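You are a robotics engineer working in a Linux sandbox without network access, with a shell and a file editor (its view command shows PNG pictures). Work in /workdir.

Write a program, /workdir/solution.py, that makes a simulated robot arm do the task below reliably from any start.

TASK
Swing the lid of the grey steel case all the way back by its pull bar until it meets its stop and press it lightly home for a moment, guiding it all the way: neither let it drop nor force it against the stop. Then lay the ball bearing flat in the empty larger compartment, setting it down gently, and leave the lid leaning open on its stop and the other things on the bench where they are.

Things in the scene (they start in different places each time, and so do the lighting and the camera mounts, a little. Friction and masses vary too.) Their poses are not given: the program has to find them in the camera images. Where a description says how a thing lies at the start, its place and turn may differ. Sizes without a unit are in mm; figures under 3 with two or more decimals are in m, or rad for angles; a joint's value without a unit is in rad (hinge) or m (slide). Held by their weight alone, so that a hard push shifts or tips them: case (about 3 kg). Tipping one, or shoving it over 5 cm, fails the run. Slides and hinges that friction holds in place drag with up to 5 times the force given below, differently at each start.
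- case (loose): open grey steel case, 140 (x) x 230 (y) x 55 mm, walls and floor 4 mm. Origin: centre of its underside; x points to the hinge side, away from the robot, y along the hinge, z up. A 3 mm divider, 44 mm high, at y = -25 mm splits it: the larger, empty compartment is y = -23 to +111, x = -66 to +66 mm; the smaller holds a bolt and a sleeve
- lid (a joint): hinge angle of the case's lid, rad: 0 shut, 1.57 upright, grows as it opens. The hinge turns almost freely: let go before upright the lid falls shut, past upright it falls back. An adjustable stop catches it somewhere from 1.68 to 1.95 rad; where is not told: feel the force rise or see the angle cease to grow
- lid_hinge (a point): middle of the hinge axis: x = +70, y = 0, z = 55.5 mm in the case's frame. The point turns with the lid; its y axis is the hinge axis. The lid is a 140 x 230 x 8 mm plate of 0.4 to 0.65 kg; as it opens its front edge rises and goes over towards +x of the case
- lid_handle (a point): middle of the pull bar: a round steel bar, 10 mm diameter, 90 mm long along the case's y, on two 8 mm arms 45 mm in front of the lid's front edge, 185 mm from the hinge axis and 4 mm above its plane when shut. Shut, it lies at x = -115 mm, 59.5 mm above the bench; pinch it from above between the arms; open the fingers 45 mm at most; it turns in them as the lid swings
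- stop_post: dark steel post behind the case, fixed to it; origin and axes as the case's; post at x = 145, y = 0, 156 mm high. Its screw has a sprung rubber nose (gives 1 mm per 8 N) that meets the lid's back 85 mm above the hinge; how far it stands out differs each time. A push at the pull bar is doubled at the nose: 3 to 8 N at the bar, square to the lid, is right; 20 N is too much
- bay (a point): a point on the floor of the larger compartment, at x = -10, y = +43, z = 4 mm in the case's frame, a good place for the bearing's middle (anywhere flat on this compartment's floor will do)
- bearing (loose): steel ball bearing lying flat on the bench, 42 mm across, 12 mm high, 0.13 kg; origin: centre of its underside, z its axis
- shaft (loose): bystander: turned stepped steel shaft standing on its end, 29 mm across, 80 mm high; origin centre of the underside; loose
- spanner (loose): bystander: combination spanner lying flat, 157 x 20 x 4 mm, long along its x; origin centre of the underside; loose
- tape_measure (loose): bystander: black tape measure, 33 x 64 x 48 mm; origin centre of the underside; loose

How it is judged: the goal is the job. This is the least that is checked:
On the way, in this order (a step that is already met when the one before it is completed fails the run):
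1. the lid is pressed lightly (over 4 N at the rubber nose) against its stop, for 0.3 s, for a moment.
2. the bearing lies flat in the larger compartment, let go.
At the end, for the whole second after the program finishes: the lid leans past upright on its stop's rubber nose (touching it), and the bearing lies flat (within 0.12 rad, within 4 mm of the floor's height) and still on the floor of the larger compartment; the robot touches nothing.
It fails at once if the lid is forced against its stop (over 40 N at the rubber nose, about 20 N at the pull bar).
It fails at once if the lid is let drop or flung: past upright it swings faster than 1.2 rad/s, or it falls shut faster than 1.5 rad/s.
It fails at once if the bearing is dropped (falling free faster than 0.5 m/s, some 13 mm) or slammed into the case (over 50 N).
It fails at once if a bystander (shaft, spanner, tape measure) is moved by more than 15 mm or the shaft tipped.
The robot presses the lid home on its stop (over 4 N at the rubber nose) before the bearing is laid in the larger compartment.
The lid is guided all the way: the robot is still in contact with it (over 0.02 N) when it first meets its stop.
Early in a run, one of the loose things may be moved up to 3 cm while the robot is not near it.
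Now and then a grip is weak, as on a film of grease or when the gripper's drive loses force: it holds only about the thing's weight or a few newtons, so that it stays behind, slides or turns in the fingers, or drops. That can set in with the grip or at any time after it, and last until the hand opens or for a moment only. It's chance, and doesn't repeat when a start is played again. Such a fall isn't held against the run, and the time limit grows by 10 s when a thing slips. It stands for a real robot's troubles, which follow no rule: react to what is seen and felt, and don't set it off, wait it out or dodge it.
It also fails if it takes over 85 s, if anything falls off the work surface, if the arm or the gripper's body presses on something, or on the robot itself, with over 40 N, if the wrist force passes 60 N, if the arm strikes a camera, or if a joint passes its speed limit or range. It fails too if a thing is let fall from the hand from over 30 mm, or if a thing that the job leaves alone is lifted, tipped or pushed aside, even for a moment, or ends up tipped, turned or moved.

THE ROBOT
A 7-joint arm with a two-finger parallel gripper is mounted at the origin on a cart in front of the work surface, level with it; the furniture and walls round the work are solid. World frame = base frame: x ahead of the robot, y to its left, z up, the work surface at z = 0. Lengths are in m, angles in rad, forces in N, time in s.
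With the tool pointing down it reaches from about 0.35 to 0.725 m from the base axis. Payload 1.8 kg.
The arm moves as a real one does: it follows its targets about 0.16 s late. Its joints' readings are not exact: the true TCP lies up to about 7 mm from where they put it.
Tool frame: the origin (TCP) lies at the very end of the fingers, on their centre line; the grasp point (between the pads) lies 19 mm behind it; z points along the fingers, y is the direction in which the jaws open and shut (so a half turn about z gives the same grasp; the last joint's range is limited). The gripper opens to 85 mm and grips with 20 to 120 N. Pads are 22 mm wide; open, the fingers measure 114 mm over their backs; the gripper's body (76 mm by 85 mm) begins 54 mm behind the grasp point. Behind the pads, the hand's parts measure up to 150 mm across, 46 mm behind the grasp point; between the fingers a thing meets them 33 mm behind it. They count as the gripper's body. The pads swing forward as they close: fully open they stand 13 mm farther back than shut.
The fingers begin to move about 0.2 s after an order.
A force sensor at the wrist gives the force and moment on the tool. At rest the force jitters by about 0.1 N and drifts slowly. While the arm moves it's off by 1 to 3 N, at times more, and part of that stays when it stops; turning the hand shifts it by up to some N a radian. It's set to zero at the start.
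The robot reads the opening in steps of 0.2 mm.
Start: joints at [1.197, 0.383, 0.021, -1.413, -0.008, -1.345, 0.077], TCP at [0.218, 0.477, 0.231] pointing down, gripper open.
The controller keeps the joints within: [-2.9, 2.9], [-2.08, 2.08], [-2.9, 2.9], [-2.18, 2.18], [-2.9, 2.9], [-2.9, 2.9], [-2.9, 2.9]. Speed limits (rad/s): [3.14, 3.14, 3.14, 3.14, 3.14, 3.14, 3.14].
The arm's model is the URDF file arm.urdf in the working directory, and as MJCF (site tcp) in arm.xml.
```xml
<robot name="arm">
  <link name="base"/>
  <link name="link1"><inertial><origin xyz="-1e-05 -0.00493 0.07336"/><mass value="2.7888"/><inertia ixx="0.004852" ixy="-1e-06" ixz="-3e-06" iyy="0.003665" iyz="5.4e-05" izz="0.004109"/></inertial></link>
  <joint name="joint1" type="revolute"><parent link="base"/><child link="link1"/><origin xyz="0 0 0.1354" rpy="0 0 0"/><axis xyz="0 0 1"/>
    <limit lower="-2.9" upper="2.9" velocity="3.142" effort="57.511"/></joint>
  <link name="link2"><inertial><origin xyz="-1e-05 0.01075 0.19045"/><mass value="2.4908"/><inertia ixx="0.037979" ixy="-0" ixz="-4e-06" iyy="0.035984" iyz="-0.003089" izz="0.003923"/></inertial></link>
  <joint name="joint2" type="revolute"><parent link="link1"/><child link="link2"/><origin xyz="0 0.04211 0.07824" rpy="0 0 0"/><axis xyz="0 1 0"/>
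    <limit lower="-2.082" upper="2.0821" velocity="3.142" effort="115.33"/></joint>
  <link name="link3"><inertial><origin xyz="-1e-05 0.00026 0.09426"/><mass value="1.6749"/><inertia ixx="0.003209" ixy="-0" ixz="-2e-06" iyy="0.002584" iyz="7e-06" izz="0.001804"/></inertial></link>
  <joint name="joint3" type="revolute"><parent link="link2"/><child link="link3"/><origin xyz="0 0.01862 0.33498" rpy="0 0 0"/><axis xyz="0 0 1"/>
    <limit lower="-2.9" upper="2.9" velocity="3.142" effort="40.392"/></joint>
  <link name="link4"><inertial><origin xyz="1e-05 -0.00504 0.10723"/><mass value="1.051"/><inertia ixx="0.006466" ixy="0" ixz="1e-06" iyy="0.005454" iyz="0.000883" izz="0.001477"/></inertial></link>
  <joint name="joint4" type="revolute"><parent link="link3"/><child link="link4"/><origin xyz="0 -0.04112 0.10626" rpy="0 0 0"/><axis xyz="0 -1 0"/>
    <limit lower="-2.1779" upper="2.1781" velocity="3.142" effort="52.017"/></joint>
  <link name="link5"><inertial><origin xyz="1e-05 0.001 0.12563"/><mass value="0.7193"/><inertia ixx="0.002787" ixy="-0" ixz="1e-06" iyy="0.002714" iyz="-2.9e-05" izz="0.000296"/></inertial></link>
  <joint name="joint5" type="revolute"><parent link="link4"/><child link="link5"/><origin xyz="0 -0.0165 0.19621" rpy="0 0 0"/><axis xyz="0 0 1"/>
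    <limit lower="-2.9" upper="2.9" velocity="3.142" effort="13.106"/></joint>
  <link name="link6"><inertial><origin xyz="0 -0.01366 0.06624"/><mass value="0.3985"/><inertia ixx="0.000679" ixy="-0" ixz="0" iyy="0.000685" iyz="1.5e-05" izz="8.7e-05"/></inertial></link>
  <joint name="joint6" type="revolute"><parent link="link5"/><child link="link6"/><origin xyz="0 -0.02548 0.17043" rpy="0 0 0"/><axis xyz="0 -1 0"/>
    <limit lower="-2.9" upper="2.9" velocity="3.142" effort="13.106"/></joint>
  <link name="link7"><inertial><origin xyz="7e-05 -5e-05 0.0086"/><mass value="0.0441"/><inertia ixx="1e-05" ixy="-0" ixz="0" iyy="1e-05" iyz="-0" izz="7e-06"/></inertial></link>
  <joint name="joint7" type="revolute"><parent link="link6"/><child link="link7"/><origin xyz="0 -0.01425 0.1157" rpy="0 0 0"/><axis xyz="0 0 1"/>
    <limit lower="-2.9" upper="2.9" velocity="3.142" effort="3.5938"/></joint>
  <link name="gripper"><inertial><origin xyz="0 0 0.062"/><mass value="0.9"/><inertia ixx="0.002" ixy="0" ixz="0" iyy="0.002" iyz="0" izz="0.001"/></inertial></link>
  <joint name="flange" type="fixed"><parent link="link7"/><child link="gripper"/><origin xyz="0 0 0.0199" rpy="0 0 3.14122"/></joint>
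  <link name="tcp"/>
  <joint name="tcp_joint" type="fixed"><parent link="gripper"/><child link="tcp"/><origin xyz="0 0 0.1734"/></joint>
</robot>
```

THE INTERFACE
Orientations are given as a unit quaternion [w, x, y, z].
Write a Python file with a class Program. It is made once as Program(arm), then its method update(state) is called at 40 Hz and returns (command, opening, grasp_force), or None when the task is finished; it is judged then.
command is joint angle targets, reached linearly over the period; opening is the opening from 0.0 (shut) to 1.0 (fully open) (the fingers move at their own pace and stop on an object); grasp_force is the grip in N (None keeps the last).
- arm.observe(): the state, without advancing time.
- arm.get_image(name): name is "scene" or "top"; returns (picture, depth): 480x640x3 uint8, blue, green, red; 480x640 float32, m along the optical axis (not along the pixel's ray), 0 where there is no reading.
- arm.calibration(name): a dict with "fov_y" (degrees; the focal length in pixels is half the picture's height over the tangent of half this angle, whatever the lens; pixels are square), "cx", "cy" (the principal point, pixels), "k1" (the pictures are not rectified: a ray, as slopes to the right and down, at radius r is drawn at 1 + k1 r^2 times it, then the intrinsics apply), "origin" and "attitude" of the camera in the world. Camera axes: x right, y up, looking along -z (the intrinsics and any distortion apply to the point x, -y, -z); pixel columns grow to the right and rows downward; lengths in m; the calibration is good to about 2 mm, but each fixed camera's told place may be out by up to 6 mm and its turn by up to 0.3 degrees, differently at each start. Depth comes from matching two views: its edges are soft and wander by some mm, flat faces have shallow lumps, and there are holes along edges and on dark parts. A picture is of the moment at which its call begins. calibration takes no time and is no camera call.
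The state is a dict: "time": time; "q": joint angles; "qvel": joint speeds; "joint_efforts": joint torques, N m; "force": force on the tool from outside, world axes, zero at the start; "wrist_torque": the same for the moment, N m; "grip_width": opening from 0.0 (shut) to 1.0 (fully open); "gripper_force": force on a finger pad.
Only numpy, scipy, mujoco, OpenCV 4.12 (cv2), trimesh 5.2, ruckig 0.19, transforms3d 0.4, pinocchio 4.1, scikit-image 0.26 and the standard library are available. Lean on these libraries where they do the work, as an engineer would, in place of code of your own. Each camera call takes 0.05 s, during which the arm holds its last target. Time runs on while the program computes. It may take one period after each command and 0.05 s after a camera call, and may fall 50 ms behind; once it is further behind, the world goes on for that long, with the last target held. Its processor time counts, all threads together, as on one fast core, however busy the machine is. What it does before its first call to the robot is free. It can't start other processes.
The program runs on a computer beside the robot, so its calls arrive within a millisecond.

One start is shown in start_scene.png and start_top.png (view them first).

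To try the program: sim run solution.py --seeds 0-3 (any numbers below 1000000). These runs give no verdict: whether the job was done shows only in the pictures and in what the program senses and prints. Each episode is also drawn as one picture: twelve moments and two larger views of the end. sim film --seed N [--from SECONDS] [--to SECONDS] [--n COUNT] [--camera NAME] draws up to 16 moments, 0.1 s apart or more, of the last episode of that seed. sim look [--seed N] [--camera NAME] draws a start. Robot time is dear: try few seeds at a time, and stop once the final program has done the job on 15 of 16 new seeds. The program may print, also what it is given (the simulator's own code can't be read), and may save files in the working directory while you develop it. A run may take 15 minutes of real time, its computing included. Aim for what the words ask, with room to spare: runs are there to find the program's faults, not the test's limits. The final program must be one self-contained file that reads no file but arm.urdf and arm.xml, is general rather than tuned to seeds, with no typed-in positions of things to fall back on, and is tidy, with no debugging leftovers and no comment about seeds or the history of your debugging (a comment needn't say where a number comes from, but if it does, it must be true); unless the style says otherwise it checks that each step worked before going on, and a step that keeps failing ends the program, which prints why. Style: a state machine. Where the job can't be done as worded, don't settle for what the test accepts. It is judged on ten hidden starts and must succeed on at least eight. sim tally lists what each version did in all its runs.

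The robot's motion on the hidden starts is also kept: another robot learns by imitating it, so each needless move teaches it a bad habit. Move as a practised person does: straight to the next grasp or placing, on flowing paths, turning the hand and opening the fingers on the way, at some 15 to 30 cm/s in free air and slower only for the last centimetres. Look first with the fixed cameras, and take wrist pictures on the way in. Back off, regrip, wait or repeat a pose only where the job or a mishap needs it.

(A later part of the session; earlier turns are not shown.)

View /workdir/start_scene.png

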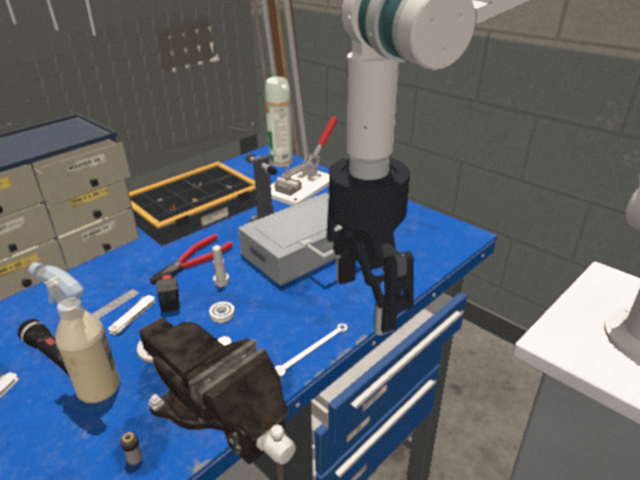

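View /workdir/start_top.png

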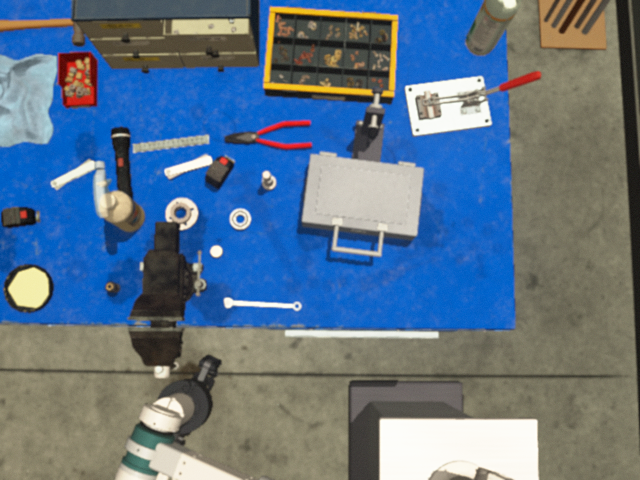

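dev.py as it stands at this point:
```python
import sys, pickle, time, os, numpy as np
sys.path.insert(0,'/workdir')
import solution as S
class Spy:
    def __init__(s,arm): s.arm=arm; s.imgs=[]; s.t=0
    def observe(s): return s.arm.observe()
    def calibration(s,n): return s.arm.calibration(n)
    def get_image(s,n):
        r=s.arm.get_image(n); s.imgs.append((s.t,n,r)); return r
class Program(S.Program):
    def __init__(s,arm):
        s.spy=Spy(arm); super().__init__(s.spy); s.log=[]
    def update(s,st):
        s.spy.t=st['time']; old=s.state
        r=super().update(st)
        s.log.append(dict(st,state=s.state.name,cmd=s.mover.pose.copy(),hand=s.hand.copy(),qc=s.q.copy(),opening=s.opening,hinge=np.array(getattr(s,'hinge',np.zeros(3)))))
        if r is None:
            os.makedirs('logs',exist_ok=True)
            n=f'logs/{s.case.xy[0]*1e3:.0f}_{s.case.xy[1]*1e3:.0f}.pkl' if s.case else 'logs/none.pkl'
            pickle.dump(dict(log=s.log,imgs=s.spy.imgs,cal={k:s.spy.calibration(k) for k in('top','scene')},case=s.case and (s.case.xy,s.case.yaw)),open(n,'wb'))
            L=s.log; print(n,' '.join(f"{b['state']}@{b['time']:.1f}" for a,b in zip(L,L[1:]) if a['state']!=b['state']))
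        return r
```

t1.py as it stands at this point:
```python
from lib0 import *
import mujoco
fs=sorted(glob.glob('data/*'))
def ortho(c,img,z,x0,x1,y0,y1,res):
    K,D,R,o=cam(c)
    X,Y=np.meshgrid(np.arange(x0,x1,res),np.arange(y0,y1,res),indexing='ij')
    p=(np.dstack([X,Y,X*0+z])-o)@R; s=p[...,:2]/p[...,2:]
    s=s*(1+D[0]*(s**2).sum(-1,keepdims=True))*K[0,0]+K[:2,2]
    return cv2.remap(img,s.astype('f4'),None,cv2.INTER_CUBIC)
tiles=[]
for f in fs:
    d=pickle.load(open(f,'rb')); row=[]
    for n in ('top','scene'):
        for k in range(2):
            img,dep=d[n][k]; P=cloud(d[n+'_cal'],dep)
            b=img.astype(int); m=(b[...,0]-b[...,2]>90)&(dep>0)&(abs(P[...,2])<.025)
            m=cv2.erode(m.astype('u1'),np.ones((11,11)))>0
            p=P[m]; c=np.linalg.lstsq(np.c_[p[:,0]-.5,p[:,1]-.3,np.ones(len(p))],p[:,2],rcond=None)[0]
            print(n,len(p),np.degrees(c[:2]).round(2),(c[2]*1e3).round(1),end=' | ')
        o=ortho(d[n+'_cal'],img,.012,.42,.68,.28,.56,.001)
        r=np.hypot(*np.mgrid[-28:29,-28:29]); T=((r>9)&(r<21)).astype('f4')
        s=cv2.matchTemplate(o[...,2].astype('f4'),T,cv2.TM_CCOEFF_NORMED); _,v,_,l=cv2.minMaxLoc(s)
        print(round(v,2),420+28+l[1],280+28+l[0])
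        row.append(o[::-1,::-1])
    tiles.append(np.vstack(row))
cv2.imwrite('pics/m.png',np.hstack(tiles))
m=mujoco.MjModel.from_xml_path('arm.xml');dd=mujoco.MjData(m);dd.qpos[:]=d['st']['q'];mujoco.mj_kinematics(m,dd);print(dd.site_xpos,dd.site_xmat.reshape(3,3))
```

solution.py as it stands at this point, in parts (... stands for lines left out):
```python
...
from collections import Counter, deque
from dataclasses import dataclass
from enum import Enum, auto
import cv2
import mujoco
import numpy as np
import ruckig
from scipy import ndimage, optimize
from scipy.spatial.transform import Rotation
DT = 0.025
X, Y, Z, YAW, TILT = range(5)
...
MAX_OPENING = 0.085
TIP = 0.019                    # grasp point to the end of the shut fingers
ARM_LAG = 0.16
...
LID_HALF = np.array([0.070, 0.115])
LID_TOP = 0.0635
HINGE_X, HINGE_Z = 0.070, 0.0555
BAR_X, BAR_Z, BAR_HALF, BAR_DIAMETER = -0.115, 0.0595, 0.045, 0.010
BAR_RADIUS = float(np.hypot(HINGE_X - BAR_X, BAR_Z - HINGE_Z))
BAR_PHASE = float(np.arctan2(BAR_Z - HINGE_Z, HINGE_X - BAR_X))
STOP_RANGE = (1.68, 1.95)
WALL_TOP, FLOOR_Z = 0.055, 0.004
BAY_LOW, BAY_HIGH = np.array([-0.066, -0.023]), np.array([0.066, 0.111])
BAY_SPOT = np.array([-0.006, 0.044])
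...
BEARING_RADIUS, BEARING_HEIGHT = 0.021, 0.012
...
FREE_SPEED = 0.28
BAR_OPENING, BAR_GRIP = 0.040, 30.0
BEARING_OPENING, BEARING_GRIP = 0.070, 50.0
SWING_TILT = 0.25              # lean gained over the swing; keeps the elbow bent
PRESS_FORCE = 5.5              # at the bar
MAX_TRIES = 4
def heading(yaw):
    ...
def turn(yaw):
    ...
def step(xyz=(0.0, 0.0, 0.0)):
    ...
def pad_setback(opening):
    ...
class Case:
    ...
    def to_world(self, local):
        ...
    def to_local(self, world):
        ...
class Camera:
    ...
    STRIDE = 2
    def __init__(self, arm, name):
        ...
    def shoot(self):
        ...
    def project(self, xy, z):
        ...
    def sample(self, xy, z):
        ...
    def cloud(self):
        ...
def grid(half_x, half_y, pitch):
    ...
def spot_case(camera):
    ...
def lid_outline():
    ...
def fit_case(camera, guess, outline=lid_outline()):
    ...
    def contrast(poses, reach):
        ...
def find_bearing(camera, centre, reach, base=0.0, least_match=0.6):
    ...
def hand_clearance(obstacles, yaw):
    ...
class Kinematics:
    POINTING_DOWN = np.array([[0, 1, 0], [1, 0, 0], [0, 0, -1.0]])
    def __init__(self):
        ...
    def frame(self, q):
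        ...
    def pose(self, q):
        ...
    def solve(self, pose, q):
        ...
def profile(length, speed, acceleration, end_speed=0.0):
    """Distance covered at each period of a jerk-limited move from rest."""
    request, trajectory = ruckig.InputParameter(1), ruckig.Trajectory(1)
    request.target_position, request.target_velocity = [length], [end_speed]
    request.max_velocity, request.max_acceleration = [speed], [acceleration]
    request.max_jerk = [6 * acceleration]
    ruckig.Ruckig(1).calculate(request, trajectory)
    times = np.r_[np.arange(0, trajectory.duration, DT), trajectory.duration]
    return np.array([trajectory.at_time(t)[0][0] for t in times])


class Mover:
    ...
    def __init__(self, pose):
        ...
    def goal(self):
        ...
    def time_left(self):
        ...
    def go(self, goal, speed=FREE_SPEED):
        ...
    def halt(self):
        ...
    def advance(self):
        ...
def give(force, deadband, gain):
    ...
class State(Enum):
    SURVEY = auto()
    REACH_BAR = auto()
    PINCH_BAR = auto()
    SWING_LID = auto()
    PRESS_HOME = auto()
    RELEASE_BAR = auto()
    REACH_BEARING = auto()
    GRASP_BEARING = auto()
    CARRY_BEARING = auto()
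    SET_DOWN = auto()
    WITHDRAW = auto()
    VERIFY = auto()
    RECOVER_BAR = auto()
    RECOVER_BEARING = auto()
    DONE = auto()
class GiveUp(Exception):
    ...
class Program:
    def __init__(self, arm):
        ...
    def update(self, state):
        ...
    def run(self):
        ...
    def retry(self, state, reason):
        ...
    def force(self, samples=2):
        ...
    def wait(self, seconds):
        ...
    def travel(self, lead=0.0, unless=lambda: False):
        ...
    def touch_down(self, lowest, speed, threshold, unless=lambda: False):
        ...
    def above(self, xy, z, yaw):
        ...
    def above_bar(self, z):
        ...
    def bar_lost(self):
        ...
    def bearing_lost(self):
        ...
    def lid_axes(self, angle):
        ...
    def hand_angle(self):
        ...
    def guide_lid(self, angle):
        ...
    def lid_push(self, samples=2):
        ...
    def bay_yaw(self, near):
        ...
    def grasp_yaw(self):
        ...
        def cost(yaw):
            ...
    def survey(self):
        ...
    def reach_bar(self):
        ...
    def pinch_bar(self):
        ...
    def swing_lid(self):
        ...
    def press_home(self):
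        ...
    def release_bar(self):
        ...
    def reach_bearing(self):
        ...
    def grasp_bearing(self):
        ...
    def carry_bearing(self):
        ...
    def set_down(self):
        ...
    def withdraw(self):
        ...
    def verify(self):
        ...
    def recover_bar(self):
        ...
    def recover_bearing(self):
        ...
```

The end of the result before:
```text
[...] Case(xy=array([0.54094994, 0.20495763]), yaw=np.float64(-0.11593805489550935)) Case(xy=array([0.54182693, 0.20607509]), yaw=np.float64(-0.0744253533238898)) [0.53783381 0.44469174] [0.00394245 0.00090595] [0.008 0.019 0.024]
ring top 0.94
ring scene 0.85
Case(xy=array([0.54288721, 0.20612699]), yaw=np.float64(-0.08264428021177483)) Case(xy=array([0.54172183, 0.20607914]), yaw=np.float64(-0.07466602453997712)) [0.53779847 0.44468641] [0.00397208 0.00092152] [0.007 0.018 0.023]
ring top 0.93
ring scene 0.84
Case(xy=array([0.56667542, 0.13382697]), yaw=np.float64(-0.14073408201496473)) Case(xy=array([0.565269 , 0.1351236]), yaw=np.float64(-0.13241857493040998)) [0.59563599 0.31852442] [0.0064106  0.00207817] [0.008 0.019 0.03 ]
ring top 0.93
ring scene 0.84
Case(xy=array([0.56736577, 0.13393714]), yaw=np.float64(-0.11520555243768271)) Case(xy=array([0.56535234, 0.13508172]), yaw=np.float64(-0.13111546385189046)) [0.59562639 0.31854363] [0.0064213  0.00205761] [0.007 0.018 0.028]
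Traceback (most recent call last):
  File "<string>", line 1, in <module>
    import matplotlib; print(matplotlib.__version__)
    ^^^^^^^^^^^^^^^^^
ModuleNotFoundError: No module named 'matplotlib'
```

```bash
cd /workdir; sim run dev.py --seeds 0; ls pics logs
```

```text
seed 0: stopped at 13.10 s: the program stopped with an error, or used up its computing time (13.1 s)
  peaks (forces smoothed over 0.04 s; joint_speed as a share of its limit): {'wrist_N': 13.39, 'joint_speed': 0.24}
  printed:
    Traceback (most recent call last):
      File "/workdir/dev.py", line 15, in update
        r=super().update(st)
      File "/workdir/solution.py", line 359, in update
        next(self.machine)
        ~~~~^^^^^^^^^^^^^^
      File "/workdir/solution.py", line 387, in run
        self.state = yield from handlers[self.state]()
                     ^^^^^^^^^^^^^^^^^^^^^^^^^^^^^^^^^
      File "/workdir/solution.py", line 603, in release_bar
        self.mover.go(self.mover.goal + step(0.05 * np.r_[-np.sin(tilt) * heading(self.case.yaw), np.cos(tilt)]))
        ~~~~~~~~~~~~~^^^^^^^^^^^^^^^^^^^^^^^^^^^^^^^^^^^^^^^^^^^^^^^^^^^^^^^^^^^^^^^^^^^^^^^^^^^^^^^^^^^^^^^^^^^^
      File "/workdir/solution.py", line 299, in go
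        self.strokes.append(deque(np.outer(np.diff(profile(length, speed, 0.9)) / length, change)))
                                                   ~~~~~~~^^^^^^^^^^^^^^^^^^^^
      File "/workdir/solution.py", line 275, in profile
        ruckig.Ruckig(1).calculate(request, trajectory)
        ~~~~~~~~~~~~~~~~~~~~~~~~~~^^^^^^^^^^^^^^^^^^^^^
    ruckig.RuckigError: 
    [ruckig] error in step 1, dof: 0 input: 
    inp.current_position = [0]
    inp.current_velocity = [0]
    inp.current_acceleration = [0]
    inp.target_position = [0.05000000000000002]
    inp.target_velocity = [0]
    inp.target_acceleration = [0]
    inp.max_velocity = [0.28]
    inp.max_acceleration = [0.9]
    inp.max_jerk = [5.4]
    inp.max_position = [inf]
    inp.min_position = [-inf]
    
    ring top 0.92
    ring scene 0.8
    Case(xy=array([0.51425406, 0.10629146]), yaw=np.float64(-0.29145028114535154)) [0.53831155 0.30899594] [-5.75230929e-03 -9.33780450e-05]
    Case(xy=array([0.51437196, 0.10619521]), yaw=np.float64(-0.2876848972813888))
    centred 0.005718163262335879
    stop 1.9554257336046297 5.86779173854902
    ring top 0.93
seed 0 drawn, picture: /workdir/pics/film_7_0.png
1 run
pics:
film_7_0.png
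look_1.png
look_2.png
look_3.png
look_4.png
look_5.png
look_6.png
m.png
ls: cannot access 'logs': No such file or directory
```

```bash
cd /workdir; sed -i 's/\[6 \* acceleration\]/[2 * np.pi * acceleration]/' solution.py
python - <<'E'
import solution as S, numpy as np, ruckig
bad=0
for L in np.r_[np.arange(1,700)*1e-3,10**np.random.uniform(-5,0,6000)]:
    for v in (.28,.22,.07):
        try:S.profile(L,v,.9)
        except Exception: bad+=1
print(bad)
E
python - <<'E'
s=open('/workdir/dev.py').read()
s=s.replace("        r=super().update(st)\n","        try: r=super().update(st)\n        except Exception:\n            import traceback; print(traceback.format_exc()); r=None\n")
open('/workdir/dev.py','w').write(s)
E
cat > plot.py <<'E'
import pickle,sys,cv2,numpy as np
def plot(t,panels,marks,W=1500,H=190):
    out=[]
    for name,ys in panels:
        ys=np.atleast_2d(np.array(ys).T); im=np.full((H,W,3),255,'u1'); lo,hi=ys.min(),ys.max(); hi+=1e-6
        fx=lambda t_:60+(t_-t[0])/(t[-1]-t[0])*(W-70); fy=lambda y:H-10-(y-lo)/(hi-lo)*(H-25)
        st=10**np.floor(np.log10((hi-lo)/2)); st*=1 if (hi-lo)/st<8 else 2 if (hi-lo)/st<14 else 5
        for g in np.arange(np.ceil(lo/st)*st,hi,st):
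            cv2.line(im,(60,int(fy(g))),(W,int(fy(g))),(225,)*3); cv2.putText(im,f'{g:.3g}',(2,int(fy(g))+4),0,.4,(0,0,0))
        for g in np.arange(np.ceil(t[0]),t[-1]): cv2.line(im,(int(fx(g)),0),(int(fx(g)),H),(235,)*3); cv2.putText(im,f'{g:.0f}',(int(fx(g)),H-1),0,.35,(0,0,0))
        for tm,n in marks: cv2.line(im,(int(fx(tm)),0),(int(fx(tm)),H),(150,)*3); cv2.putText(im,n[:11],(int(fx(tm)),24),0,.33,(90,)*3)
        for y,c in zip(ys,[(0,0,220),(0,150,0),(220,0,0),(0,0,0)]): cv2.polylines(im,[np.c_[fx(t),fy(y)].astype('i4')],False,c,1,cv2.LINE_AA)
        cv2.putText(im,name,(65,11),0,.45,(0,0,0)); out.append(im)
    cv2.imwrite('pics/m.png',np.vstack(out))
if __name__=='__main__':
    d=pickle.load(open(sys.argv[1],'rb')); L=d['log']
    if len(sys.argv)>2: L=[l for l in L if float(sys.argv[2])<=l['time']<=float(sys.argv[3])]
    g=lambda k:np.array([l[k] for l in L]); t=g('time'); yaw=d['case'][1]; c,s=np.cos(yaw),np.sin(yaw); R=np.array([[c,-s,0],[s,c,0],[0,0,1]])
    F=g('force')@R; a=(g('hand')[:,:3]-g('hinge'))@R; ang=np.arctan2(a[:,2],-a[:,0])
    fr=-F[:,0]*np.cos(ang)+F[:,2]*np.sin(ang); ft=-(F[:,0]*np.sin(ang)+F[:,2]*np.cos(ang))
    h=g('hinge'); h0=h[np.argmax(h[:,0]>0)]; h=np.where(h[:,:1]>0,h-h0,0)
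    plot(t,[('force case xyz',F),('radial, push',np.c_[fr,ft]),('cmd-hand mm',np.clip((g('cmd')-g('hand'))[:,:3]@R*1e3,-12,12)),('hinge mm',h@R*1e3),('width, cmd, padN',np.c_[g('grip_width')*85,g('opening')*1e3,g('gripper_force')]),('speed',np.linalg.norm(np.gradient(g('hand')[:,:3],t,axis=0),axis=1)),('z',np.c_[g('cmd')[:,2],g('hand')[:,2]])],[(b['time'],b['state']) for a,b in zip(L,L[1:]) if a['state']!=b['state']])
E
sim run dev.py --seeds 0; python plot.py logs/514_106.pkl
```

View /workdir/pics/m.png

```text
0
seed 0: ran (12.02 s)
  peaks (forces smoothed over 0.04 s; joint_speed as a share of its limit): {'wrist_N': 13.66, 'joint_speed': 0.24}
  printed:
    ring top 0.92
    ring scene 0.8
    Case(xy=array([0.51425406, 0.10629146]), yaw=np.float64(-0.29145028114535154)) [0.53831155 0.30899594] [-5.75230929e-03 -9.33780450e-05]
    Case(xy=array([0.51469298, 0.1062187 ]), yaw=np.float64(-0.29217585375721966))
    centred 0.00578412901531176
    stop 1.5864776030963426 7.4362415955770285
    Stopped in PRESS_HOME at 10.7 s: could not hold a light press on the stop
    logs/514_106.pkl REACH_BAR@0.1 PINCH_BAR@2.9 SWING_LID@5.0 PRESS_HOME@7.4
seed 0 drawn, picture: /workdir/pics/film_8_0.png
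1 run
```

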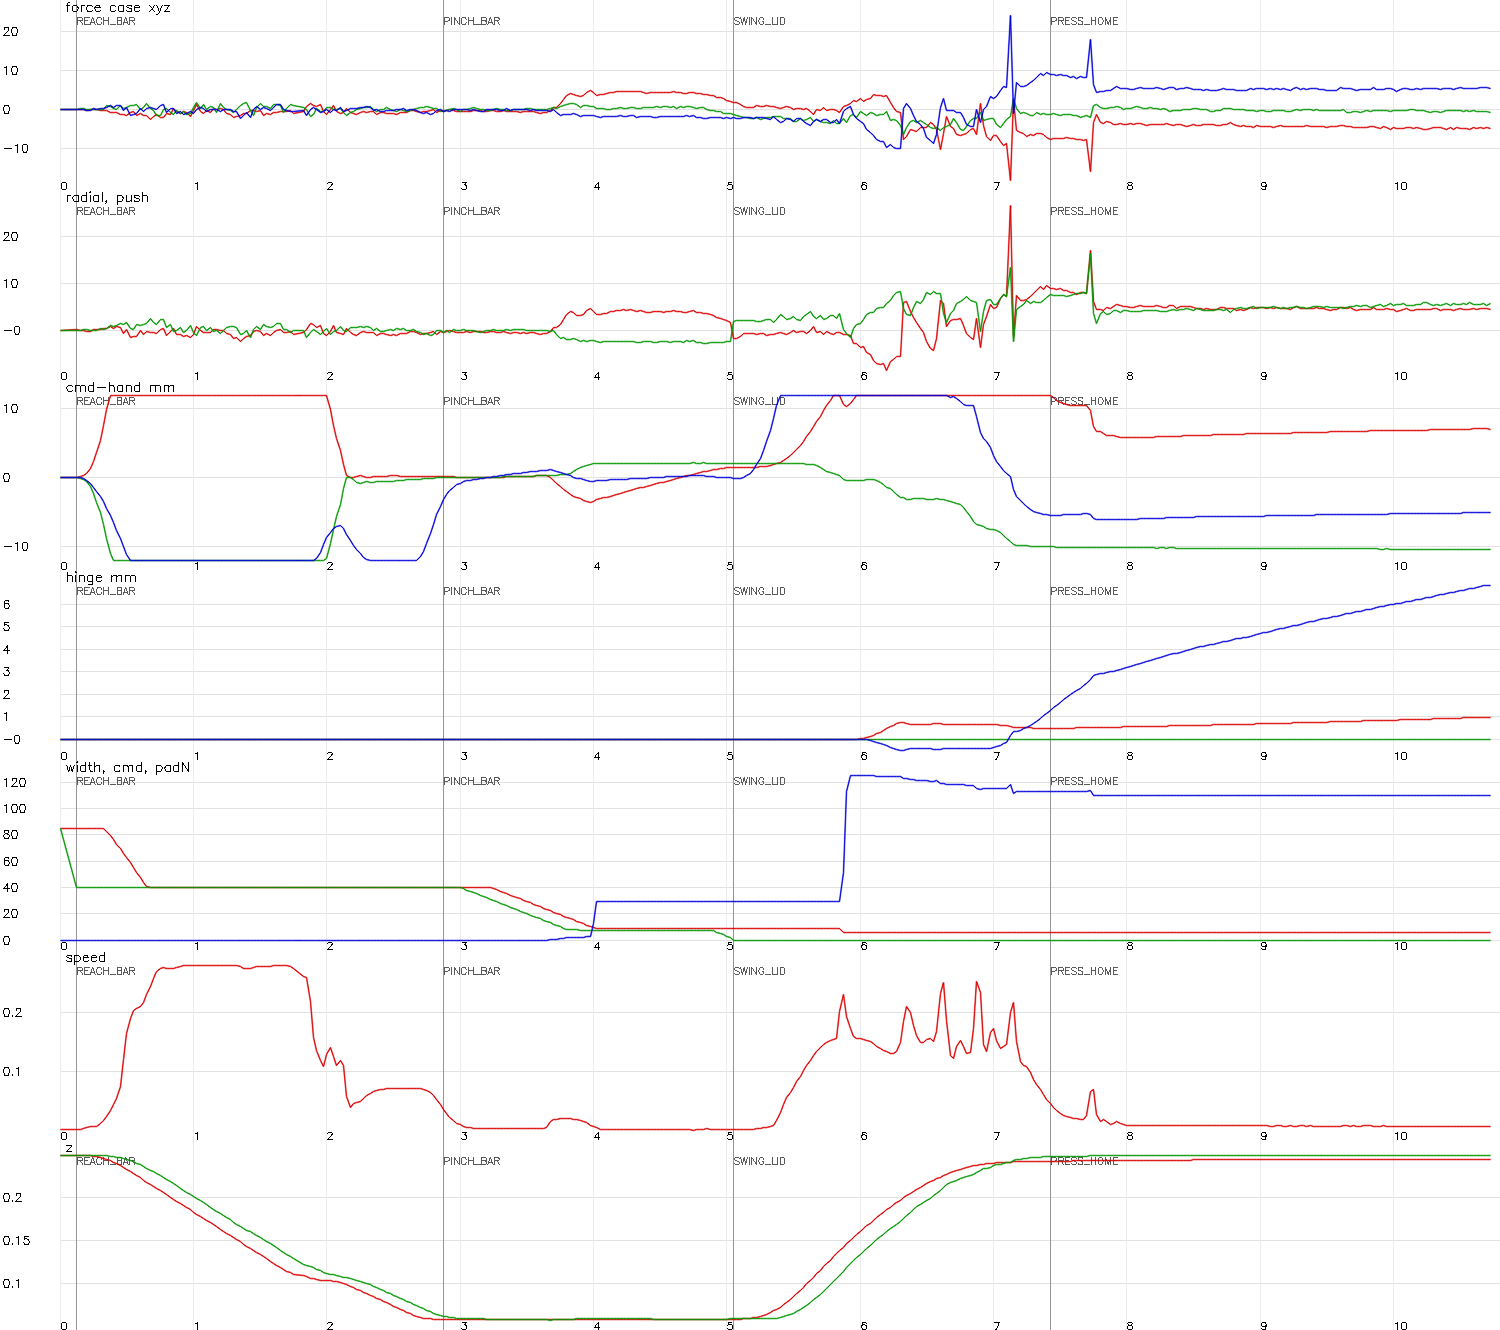

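```bash
cd /workdir; python - <<'E'
import pickle,numpy as np
np.set_printoptions(precision=2,suppress=True,linewidth=200)
L=pickle.load(open('logs/514_106.pkl','rb'))['log']
for i,l in enumerate(L):
    if 5.7<l['time']<6.05 or (i%8==0 and 2.8<l['time']<8.5): print(f"{l['time']:.3f} w{l['grip_width']*85:.2f} pad{l['gripper_force']:.1f}",l['force'],l['wrist_torque'],(l['qc']-l['q'])*1e3,(l['cmd']-l['hand'])*1e3)
E
sim film --seed 0 --from 4.5 --to 8 --n 12 --camera scene
```

View /workdir/pics/film_8_0.png

```text
2.950 w40.09 pad0.0 [-0.24  0.33  0.02] [ 0.01  0.03 -0.01] [-4.79  1.32  5.96 -2.53 -2.99  4.61  3.55] [ 0.09  0.02 -1.41 -0.81  0.31]
3.150 w40.09 pad0.0 [-0.2   0.18 -0.45] [0.01 0.01 0.01] [-4.2  -0.88  5.35 -1.27 -3.11  0.64  3.34] [-0.04  0.01 -0.14 -0.41 -0.08]
3.350 w35.17 pad0.0 [-0.48  0.02  0.17] [-0.    0.01  0.  ] [-3.88 -1.96  4.97 -1.02 -3.    0.22  2.99] [ 0.11  0.08  0.4  -0.16  0.63]
3.550 w27.23 pad0.0 [-0.5   0.13 -0.06] [0.01 0.03 0.  ] [-3.65 -3.03  4.66 -0.96 -2.83  0.18  2.74] [ 0.26  0.15  0.87 -0.07  1.44]
3.750 w19.29 pad1.2 [ 1.77  0.43 -1.55] [ 0.09 -0.39  0.  ] [-2.35 -3.3   4.36 -1.65  0.46 -1.97 -6.65] [-1.11  0.72  0.74  7.89 -1.87]
3.950 w11.35 pad2.6 [ 4.62 -0.19 -1.61] [-0.09 -0.86 -0.02] [-2.8  -1.07  5.2  -1.15 12.12 -4.06 -4.31] [-2.92  2.63 -0.44 -2.72 -9.86]
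4.150 w8.89 pad29.2 [ 4.29 -0.95 -1.73] [-0.23 -0.83 -0.07] [-2.85 -0.27  5.83  0.36  9.18 -3.61 -3.47] [-1.89  2.74 -0.34 -0.81 -7.86]
4.350 w8.89 pad29.1 [ 4.48 -1.03 -1.79] [-0.19 -0.82 -0.06] [-3.18  0.42  5.81  2.01  6.39 -3.78 -2.72] [-0.86  2.43 -0.13  0.18 -6.04]
4.550 w8.89 pad29.2 [ 4.48 -0.6  -1.65] [-0.17 -0.83 -0.05] [-3.07  1.02  4.67  3.56  5.57 -3.55 -2.23] [ 0.1   2.16  0.08 -0.6  -4.45]
4.750 w8.89 pad29.2 [ 4.41 -0.72 -1.4 ] [-0.12 -0.84 -0.06] [-3.1   1.72  3.91  5.12  4.17 -3.43 -2.04] [ 1.06  1.89  0.25 -0.45 -2.86]
4.950 w8.89 pad29.1 [ 2.75 -1.28 -2.09] [-0.28 -0.55 -0.05] [-2.95  2.13  3.62  4.62  1.86 -0.3  -1.33] [ 1.83  1.62  0.03  0.42 -0.05]
5.150 w8.89 pad29.1 [-0.02 -2.1  -2.13] [-0.39 -0.15 -0.02] [-2.31  1.11  4.48  3.47 -2.08  1.1   0.45] [1.99 1.55 0.25 2.92 2.36]
5.350 w8.89 pad29.2 [ 0.25 -1.86 -1.66] [-0.37 -0.13 -0.04] [ -1.62 -15.05   3.62   8.98  -3.9  -16.56   2.8 ] [2.41 1.44 8.58 1.88 5.87]
5.550 w8.89 pad29.1 [-0.47 -2.21 -2.15] [-0.41  0.15 -0.01] [ -0.55 -35.64   1.85  24.   -11.58 -45.84   4.85] [ 5.03  0.67 21.73  4.59 14.06]
5.725 w8.89 pad29.1 [-0.49 -3.2  -2.39] [-0.38  0.39 -0.02] [ -0.67 -39.47   0.22  37.49 -25.22 -56.38   5.78] [ 9.62 -1.67 28.21 10.02 26.63]
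5.750 w8.89 pad29.2 [-1.08 -3.04 -2.5 ] [-0.39  0.38 -0.03] [ -0.87 -38.84  -0.49  38.76 -26.32 -55.94   5.72] [10.28 -2.16 28.5   9.63 28.32]
5.775 w8.89 pad29.2 [-1.05 -3.4  -3.35] [-0.39  0.42 -0.07] [ -1.11 -38.    -0.99  39.93 -27.57 -55.1    5.67] [10.98 -2.6  28.68  9.47 30.13]
5.800 w8.89 pad29.2 [-0.82 -2.72 -3.31] [-0.41  0.45 -0.06] [ -1.42 -37.03  -1.38  41.   -28.61 -53.95   5.61] [11.68 -2.97 28.77  9.2  31.88]
5.825 w8.89 pad29.2 [-1.26 -3.36 -2.57] [-0.41  0.45 -0.06] [ -1.65 -35.89  -1.75  42.06 -29.61 -52.62   5.53] [12.4  -3.29 28.8   9.   33.62]
5.850 w8.89 pad29.2 [-1.57 -3.12 -3.62] [-0.43  0.44 -0.09] [ -1.89 -34.65  -2.24  43.06 -30.36 -51.14   5.34] [13.1  -3.61 28.77  8.61 35.26]
5.875 w6.05 pad51.0 [ 0.16 -2.48 -0.57] [-0.38 -0.17 -0.01] [ -2.06 -33.6   -3.01  42.83 -21.5  -57.66   8.9 ] [10.06 -3.29 28.12 -1.83 25.24]
5.900 w6.05 pad113.3 [ 0.01 -3.51  0.36] [-0.34 -0.2   0.  ] [ -2.74 -31.54  -3.55  42.45 -18.61 -56.13   9.63] [ 9.72 -3.4  27.2  -5.85 23.42]
5.925 w6.05 pad125.3 [ 1.12 -2.    0.92] [-0.4  -0.17  0.  ] [ -3.23 -29.58  -3.9   42.56 -17.92 -53.55   9.23] [10.12 -3.54 26.54 -6.96 23.88]
5.950 w6.05 pad125.5 [ 1.93 -1.95 -1.32] [-0.34 -0.17  0.  ] [ -3.52 -28.15  -3.31  43.04 -20.11 -51.55   9.92] [10.79 -3.72 26.28 -6.31 25.81]
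5.975 w6.05 pad125.5 [ 1.4  -2.6  -2.38] [-0.3  -0.14 -0.01] [ -3.77 -26.76  -3.17  43.9  -21.69 -49.8   10.41] [11.56 -3.91 26.16 -6.22 27.68]
6.000 w6.05 pad125.4 [ 2.46 -1.3  -3.01] [-0.34 -0.11 -0.01] [ -4.34 -25.4   -3.29  44.76 -22.23 -47.84   9.75] [12.34 -4.12 26.03 -6.2  29.25]
6.025 w6.05 pad125.3 [ 1.69 -1.66 -3.56] [-0.35 -0.09 -0.01] [ -4.79 -23.95  -3.25  45.62 -23.35 -45.9    9.71] [13.14 -4.33 25.88 -6.18 31.01]
6.150 w6.05 pad124.6 [ 3.04 -2.19 -8.03] [-0.31  0.11 -0.  ] [ -7.35 -16.49  -2.43  50.02 -33.63 -35.73   8.67] [17.93 -6.14 25.34 -2.3  42.44]
6.350 w6.05 pad122.5 [-7.9  -2.48  1.54] [-0.36  1.5  -0.54] [-14.34  -0.95  -7.    56.15 -43.1  -13.74 -16.48] [ 26.82 -11.31  22.74  15.19  59.29]
6.550 w6.05 pad120.6 [-4.9  -3.45 -8.61] [-0.18  1.88 -0.37] [-20.77  15.85  -2.89  61.72 -43.97  -5.91 -21.95] [ 30.37 -12.39  18.04  18.11  57.37]
6.750 w6.05 pad118.1 [-7.83 -2.85 -0.76] [-0.25  2.36 -0.3 ] [-28.55  33.68  -1.1   66.09 -35.62   0.28 -28.24] [ 32.71 -13.9   10.99  14.84  47.29]
6.950 w6.05 pad115.2 [-7.31 -0.52  0.78] [-0.03  1.87 -0.14] [-39.03  45.8    2.46  70.77 -27.32  -4.46 -32.91] [ 32.72 -17.57   5.17   8.81  32.5 ]
7.150 w6.05 pad111.5 [ 3.3   2.1  -1.09] [0.33 0.72 0.03] [-36.19  43.75   3.36  55.09 -17.27  -8.88 -27.35] [ 23.78 -17.26  -1.76   2.85  11.58]
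7.350 w6.05 pad113.1 [-6.22  0.7   9.15] [ 0.22  1.9  -0.05] [-21.29  26.19   0.26  21.41 -17.14  -0.6  -13.21] [ 11.67 -13.98  -5.29   1.78   4.6 ]
7.550 w6.05 pad113.1 [-7.2   0.86  8.71] [ 0.22  2.14 -0.04] [-14.53  17.52  -1.86   7.9  -18.81   3.84  -7.52] [  7.25 -12.76  -5.41   1.96   5.19]
7.750 w6.05 pad110.3 [-2.78  1.94  6.37] [0.29 0.75 0.03] [-12.67  14.55  -3.13   3.54 -13.48   0.99  -8.43] [  4.23 -11.88  -5.99   1.34  -0.85]
7.950 w6.05 pad110.0 [-3.25  1.47  5.46] [0.24 0.96 0.  ] [-10.84  12.12  -3.64  -0.13 -13.34   0.95  -7.05] [  2.66 -11.46  -6.09   1.37  -1.96]
8.150 w6.05 pad110.0 [-3.69  1.34  5.37] [0.24 1.01 0.02] [-10.44  11.74  -3.89  -0.55 -13.87   1.59  -6.88] [  2.68 -11.49  -5.97   1.6   -1.17]
8.350 w6.05 pad110.0 [-3.98  0.84  5.74] [0.22 1.08 0.01] [-10.25  11.66  -4.05  -0.42 -14.23   1.87  -6.87] [  2.8  -11.54  -5.84   1.75  -0.57]
picture: /workdir/pics/part_0_0.png
```

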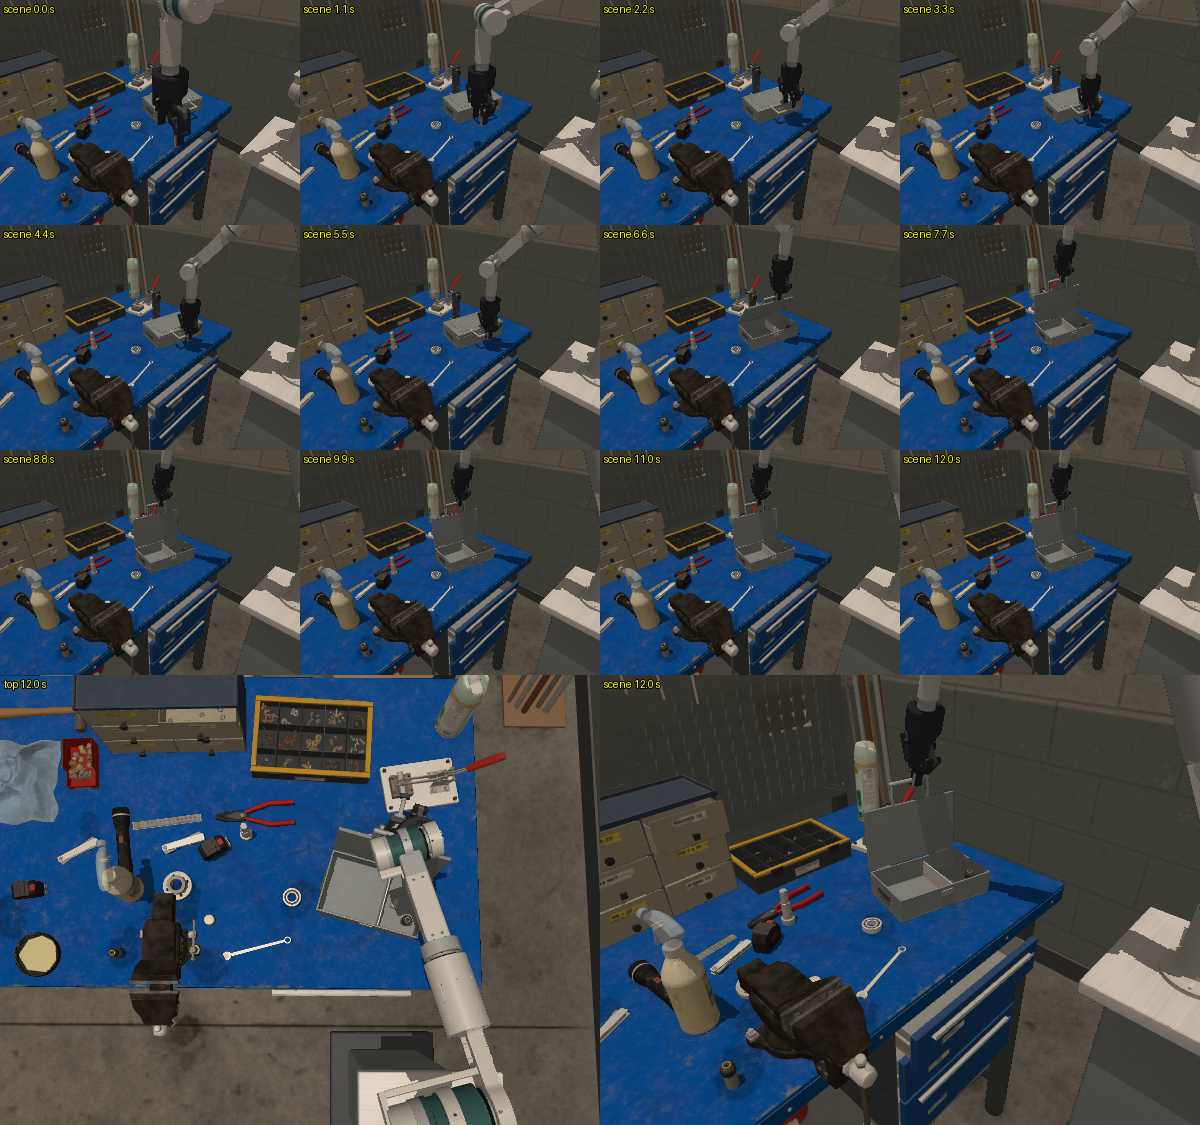

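```bash
cd /workdir; python - <<'E'
import pickle,numpy as np,mujoco
from plot import plot
np.set_printoptions(precision=2,suppress=True,linewidth=200)
d=pickle.load(open('logs/514_106.pkl','rb'));L=d['log']
g=lambda k:np.array([l[k] for l in L]); t=g('time');q=g('q');qc=g('qc');tau=g('joint_efforts')
m=mujoco.MjModel.from_xml_path('arm.xml');D=mujoco.MjData(m)
G=[]
for x in q: D.qpos[:]=x; mujoco.mj_forward(m,D); G.append(D.qfrc_bias.copy())
r=tau-np.array(G)
for lag in (.1,.125,.15,.175,.2):
    e=np.array([np.interp(t-lag,t,qc[:,j]) for j in range(7)]).T-q; print(lag,e[t<3.5].std(0)*1e3)
e=np.array([np.interp(t-.16,t,qc[:,j]) for j in range(7)]).T-q
yaw=d['case'][1]; c,s=np.cos(yaw),np.sin(yaw); R=np.array([[c,-s,0],[s,c,0],[0,0,1]])
cd=np.array([np.interp(t-.16,t,g('cmd')[:,j]) for j in range(3)]).T
plot(t,[(f'j{j+1} err mrad, resid tau*5',np.c_[e[:,j]*1e3,r[:,j]*5]) for j in (0,1,2,3,4,5)]+[('cart err',(cd-g('hand')[:,:3])@R*1e3),('F',np.clip(g('force')@R,-10,10))],[],H=170)
for l in L[-120::12]: print(l['time'],l['hand']*1e3,l['cmd']*1e3,l['force'])
E
```

View /workdir/pics/m.png

```text
0.1 [16.24  8.95  7.12 13.99  2.81  9.65 23.12]
0.125 [11.4   6.73  5.15  9.61  2.47  6.68 15.68]
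0.15 [6.63 4.66 3.19 5.39 2.23 4.   8.68]
0.175 [2.4  3.05 1.35 2.59 2.11 2.7  4.71]
0.2 [3.94 2.87 1.16 5.03 2.13 4.3  9.26]
7.75 [ 593.5    91.31  248.6  -292.79  250.85] [ 597.73   79.43  242.61 -291.45  250.  ] [-2.78  1.94  6.37]
8.05 [ 597.64   90.14  248.85 -292.99  251.51] [ 600.26   78.67  242.81 -291.45  250.  ] [-3.36  1.66  5.09]
8.35 [ 599.86   89.49  248.88 -293.2   250.57] [ 602.66   77.95  243.04 -291.45  250.  ] [-3.98  0.84  5.74]
8.65 [ 602.     88.88  248.9  -293.37  249.72] [ 605.     77.25  243.18 -291.45  250.  ] [-3.8   0.65  4.81]
8.95 [ 604.19   88.26  248.9  -293.44  249.15] [ 607.29   76.56  243.23 -291.45  250.  ] [-4.55  1.02  5.11]
9.25 [ 606.26   87.68  248.85 -293.4   248.51] [ 609.49   75.9   243.32 -291.45  250.  ] [-4.23  1.1   5.37]
9.55 [ 608.28   87.1   248.78 -293.44  247.86] [ 611.67   75.25  243.35 -291.45  250.  ] [-4.15  1.06  4.97]
9.85 [ 610.32   86.5   248.68 -293.47  247.29] [ 613.82   74.6   243.35 -291.45  250.  ] [-4.29  1.    5.51]
10.15 [ 612.26   85.95  248.57 -293.47  246.74] [ 615.85   73.99  243.31 -291.45  250.  ] [-4.47  1.38  5.09]
10.45 [ 614.13   85.42  248.44 -293.45  246.23] [ 617.84   73.4   243.26 -291.45  250.  ] [-4.79  1.29  5.04]
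```

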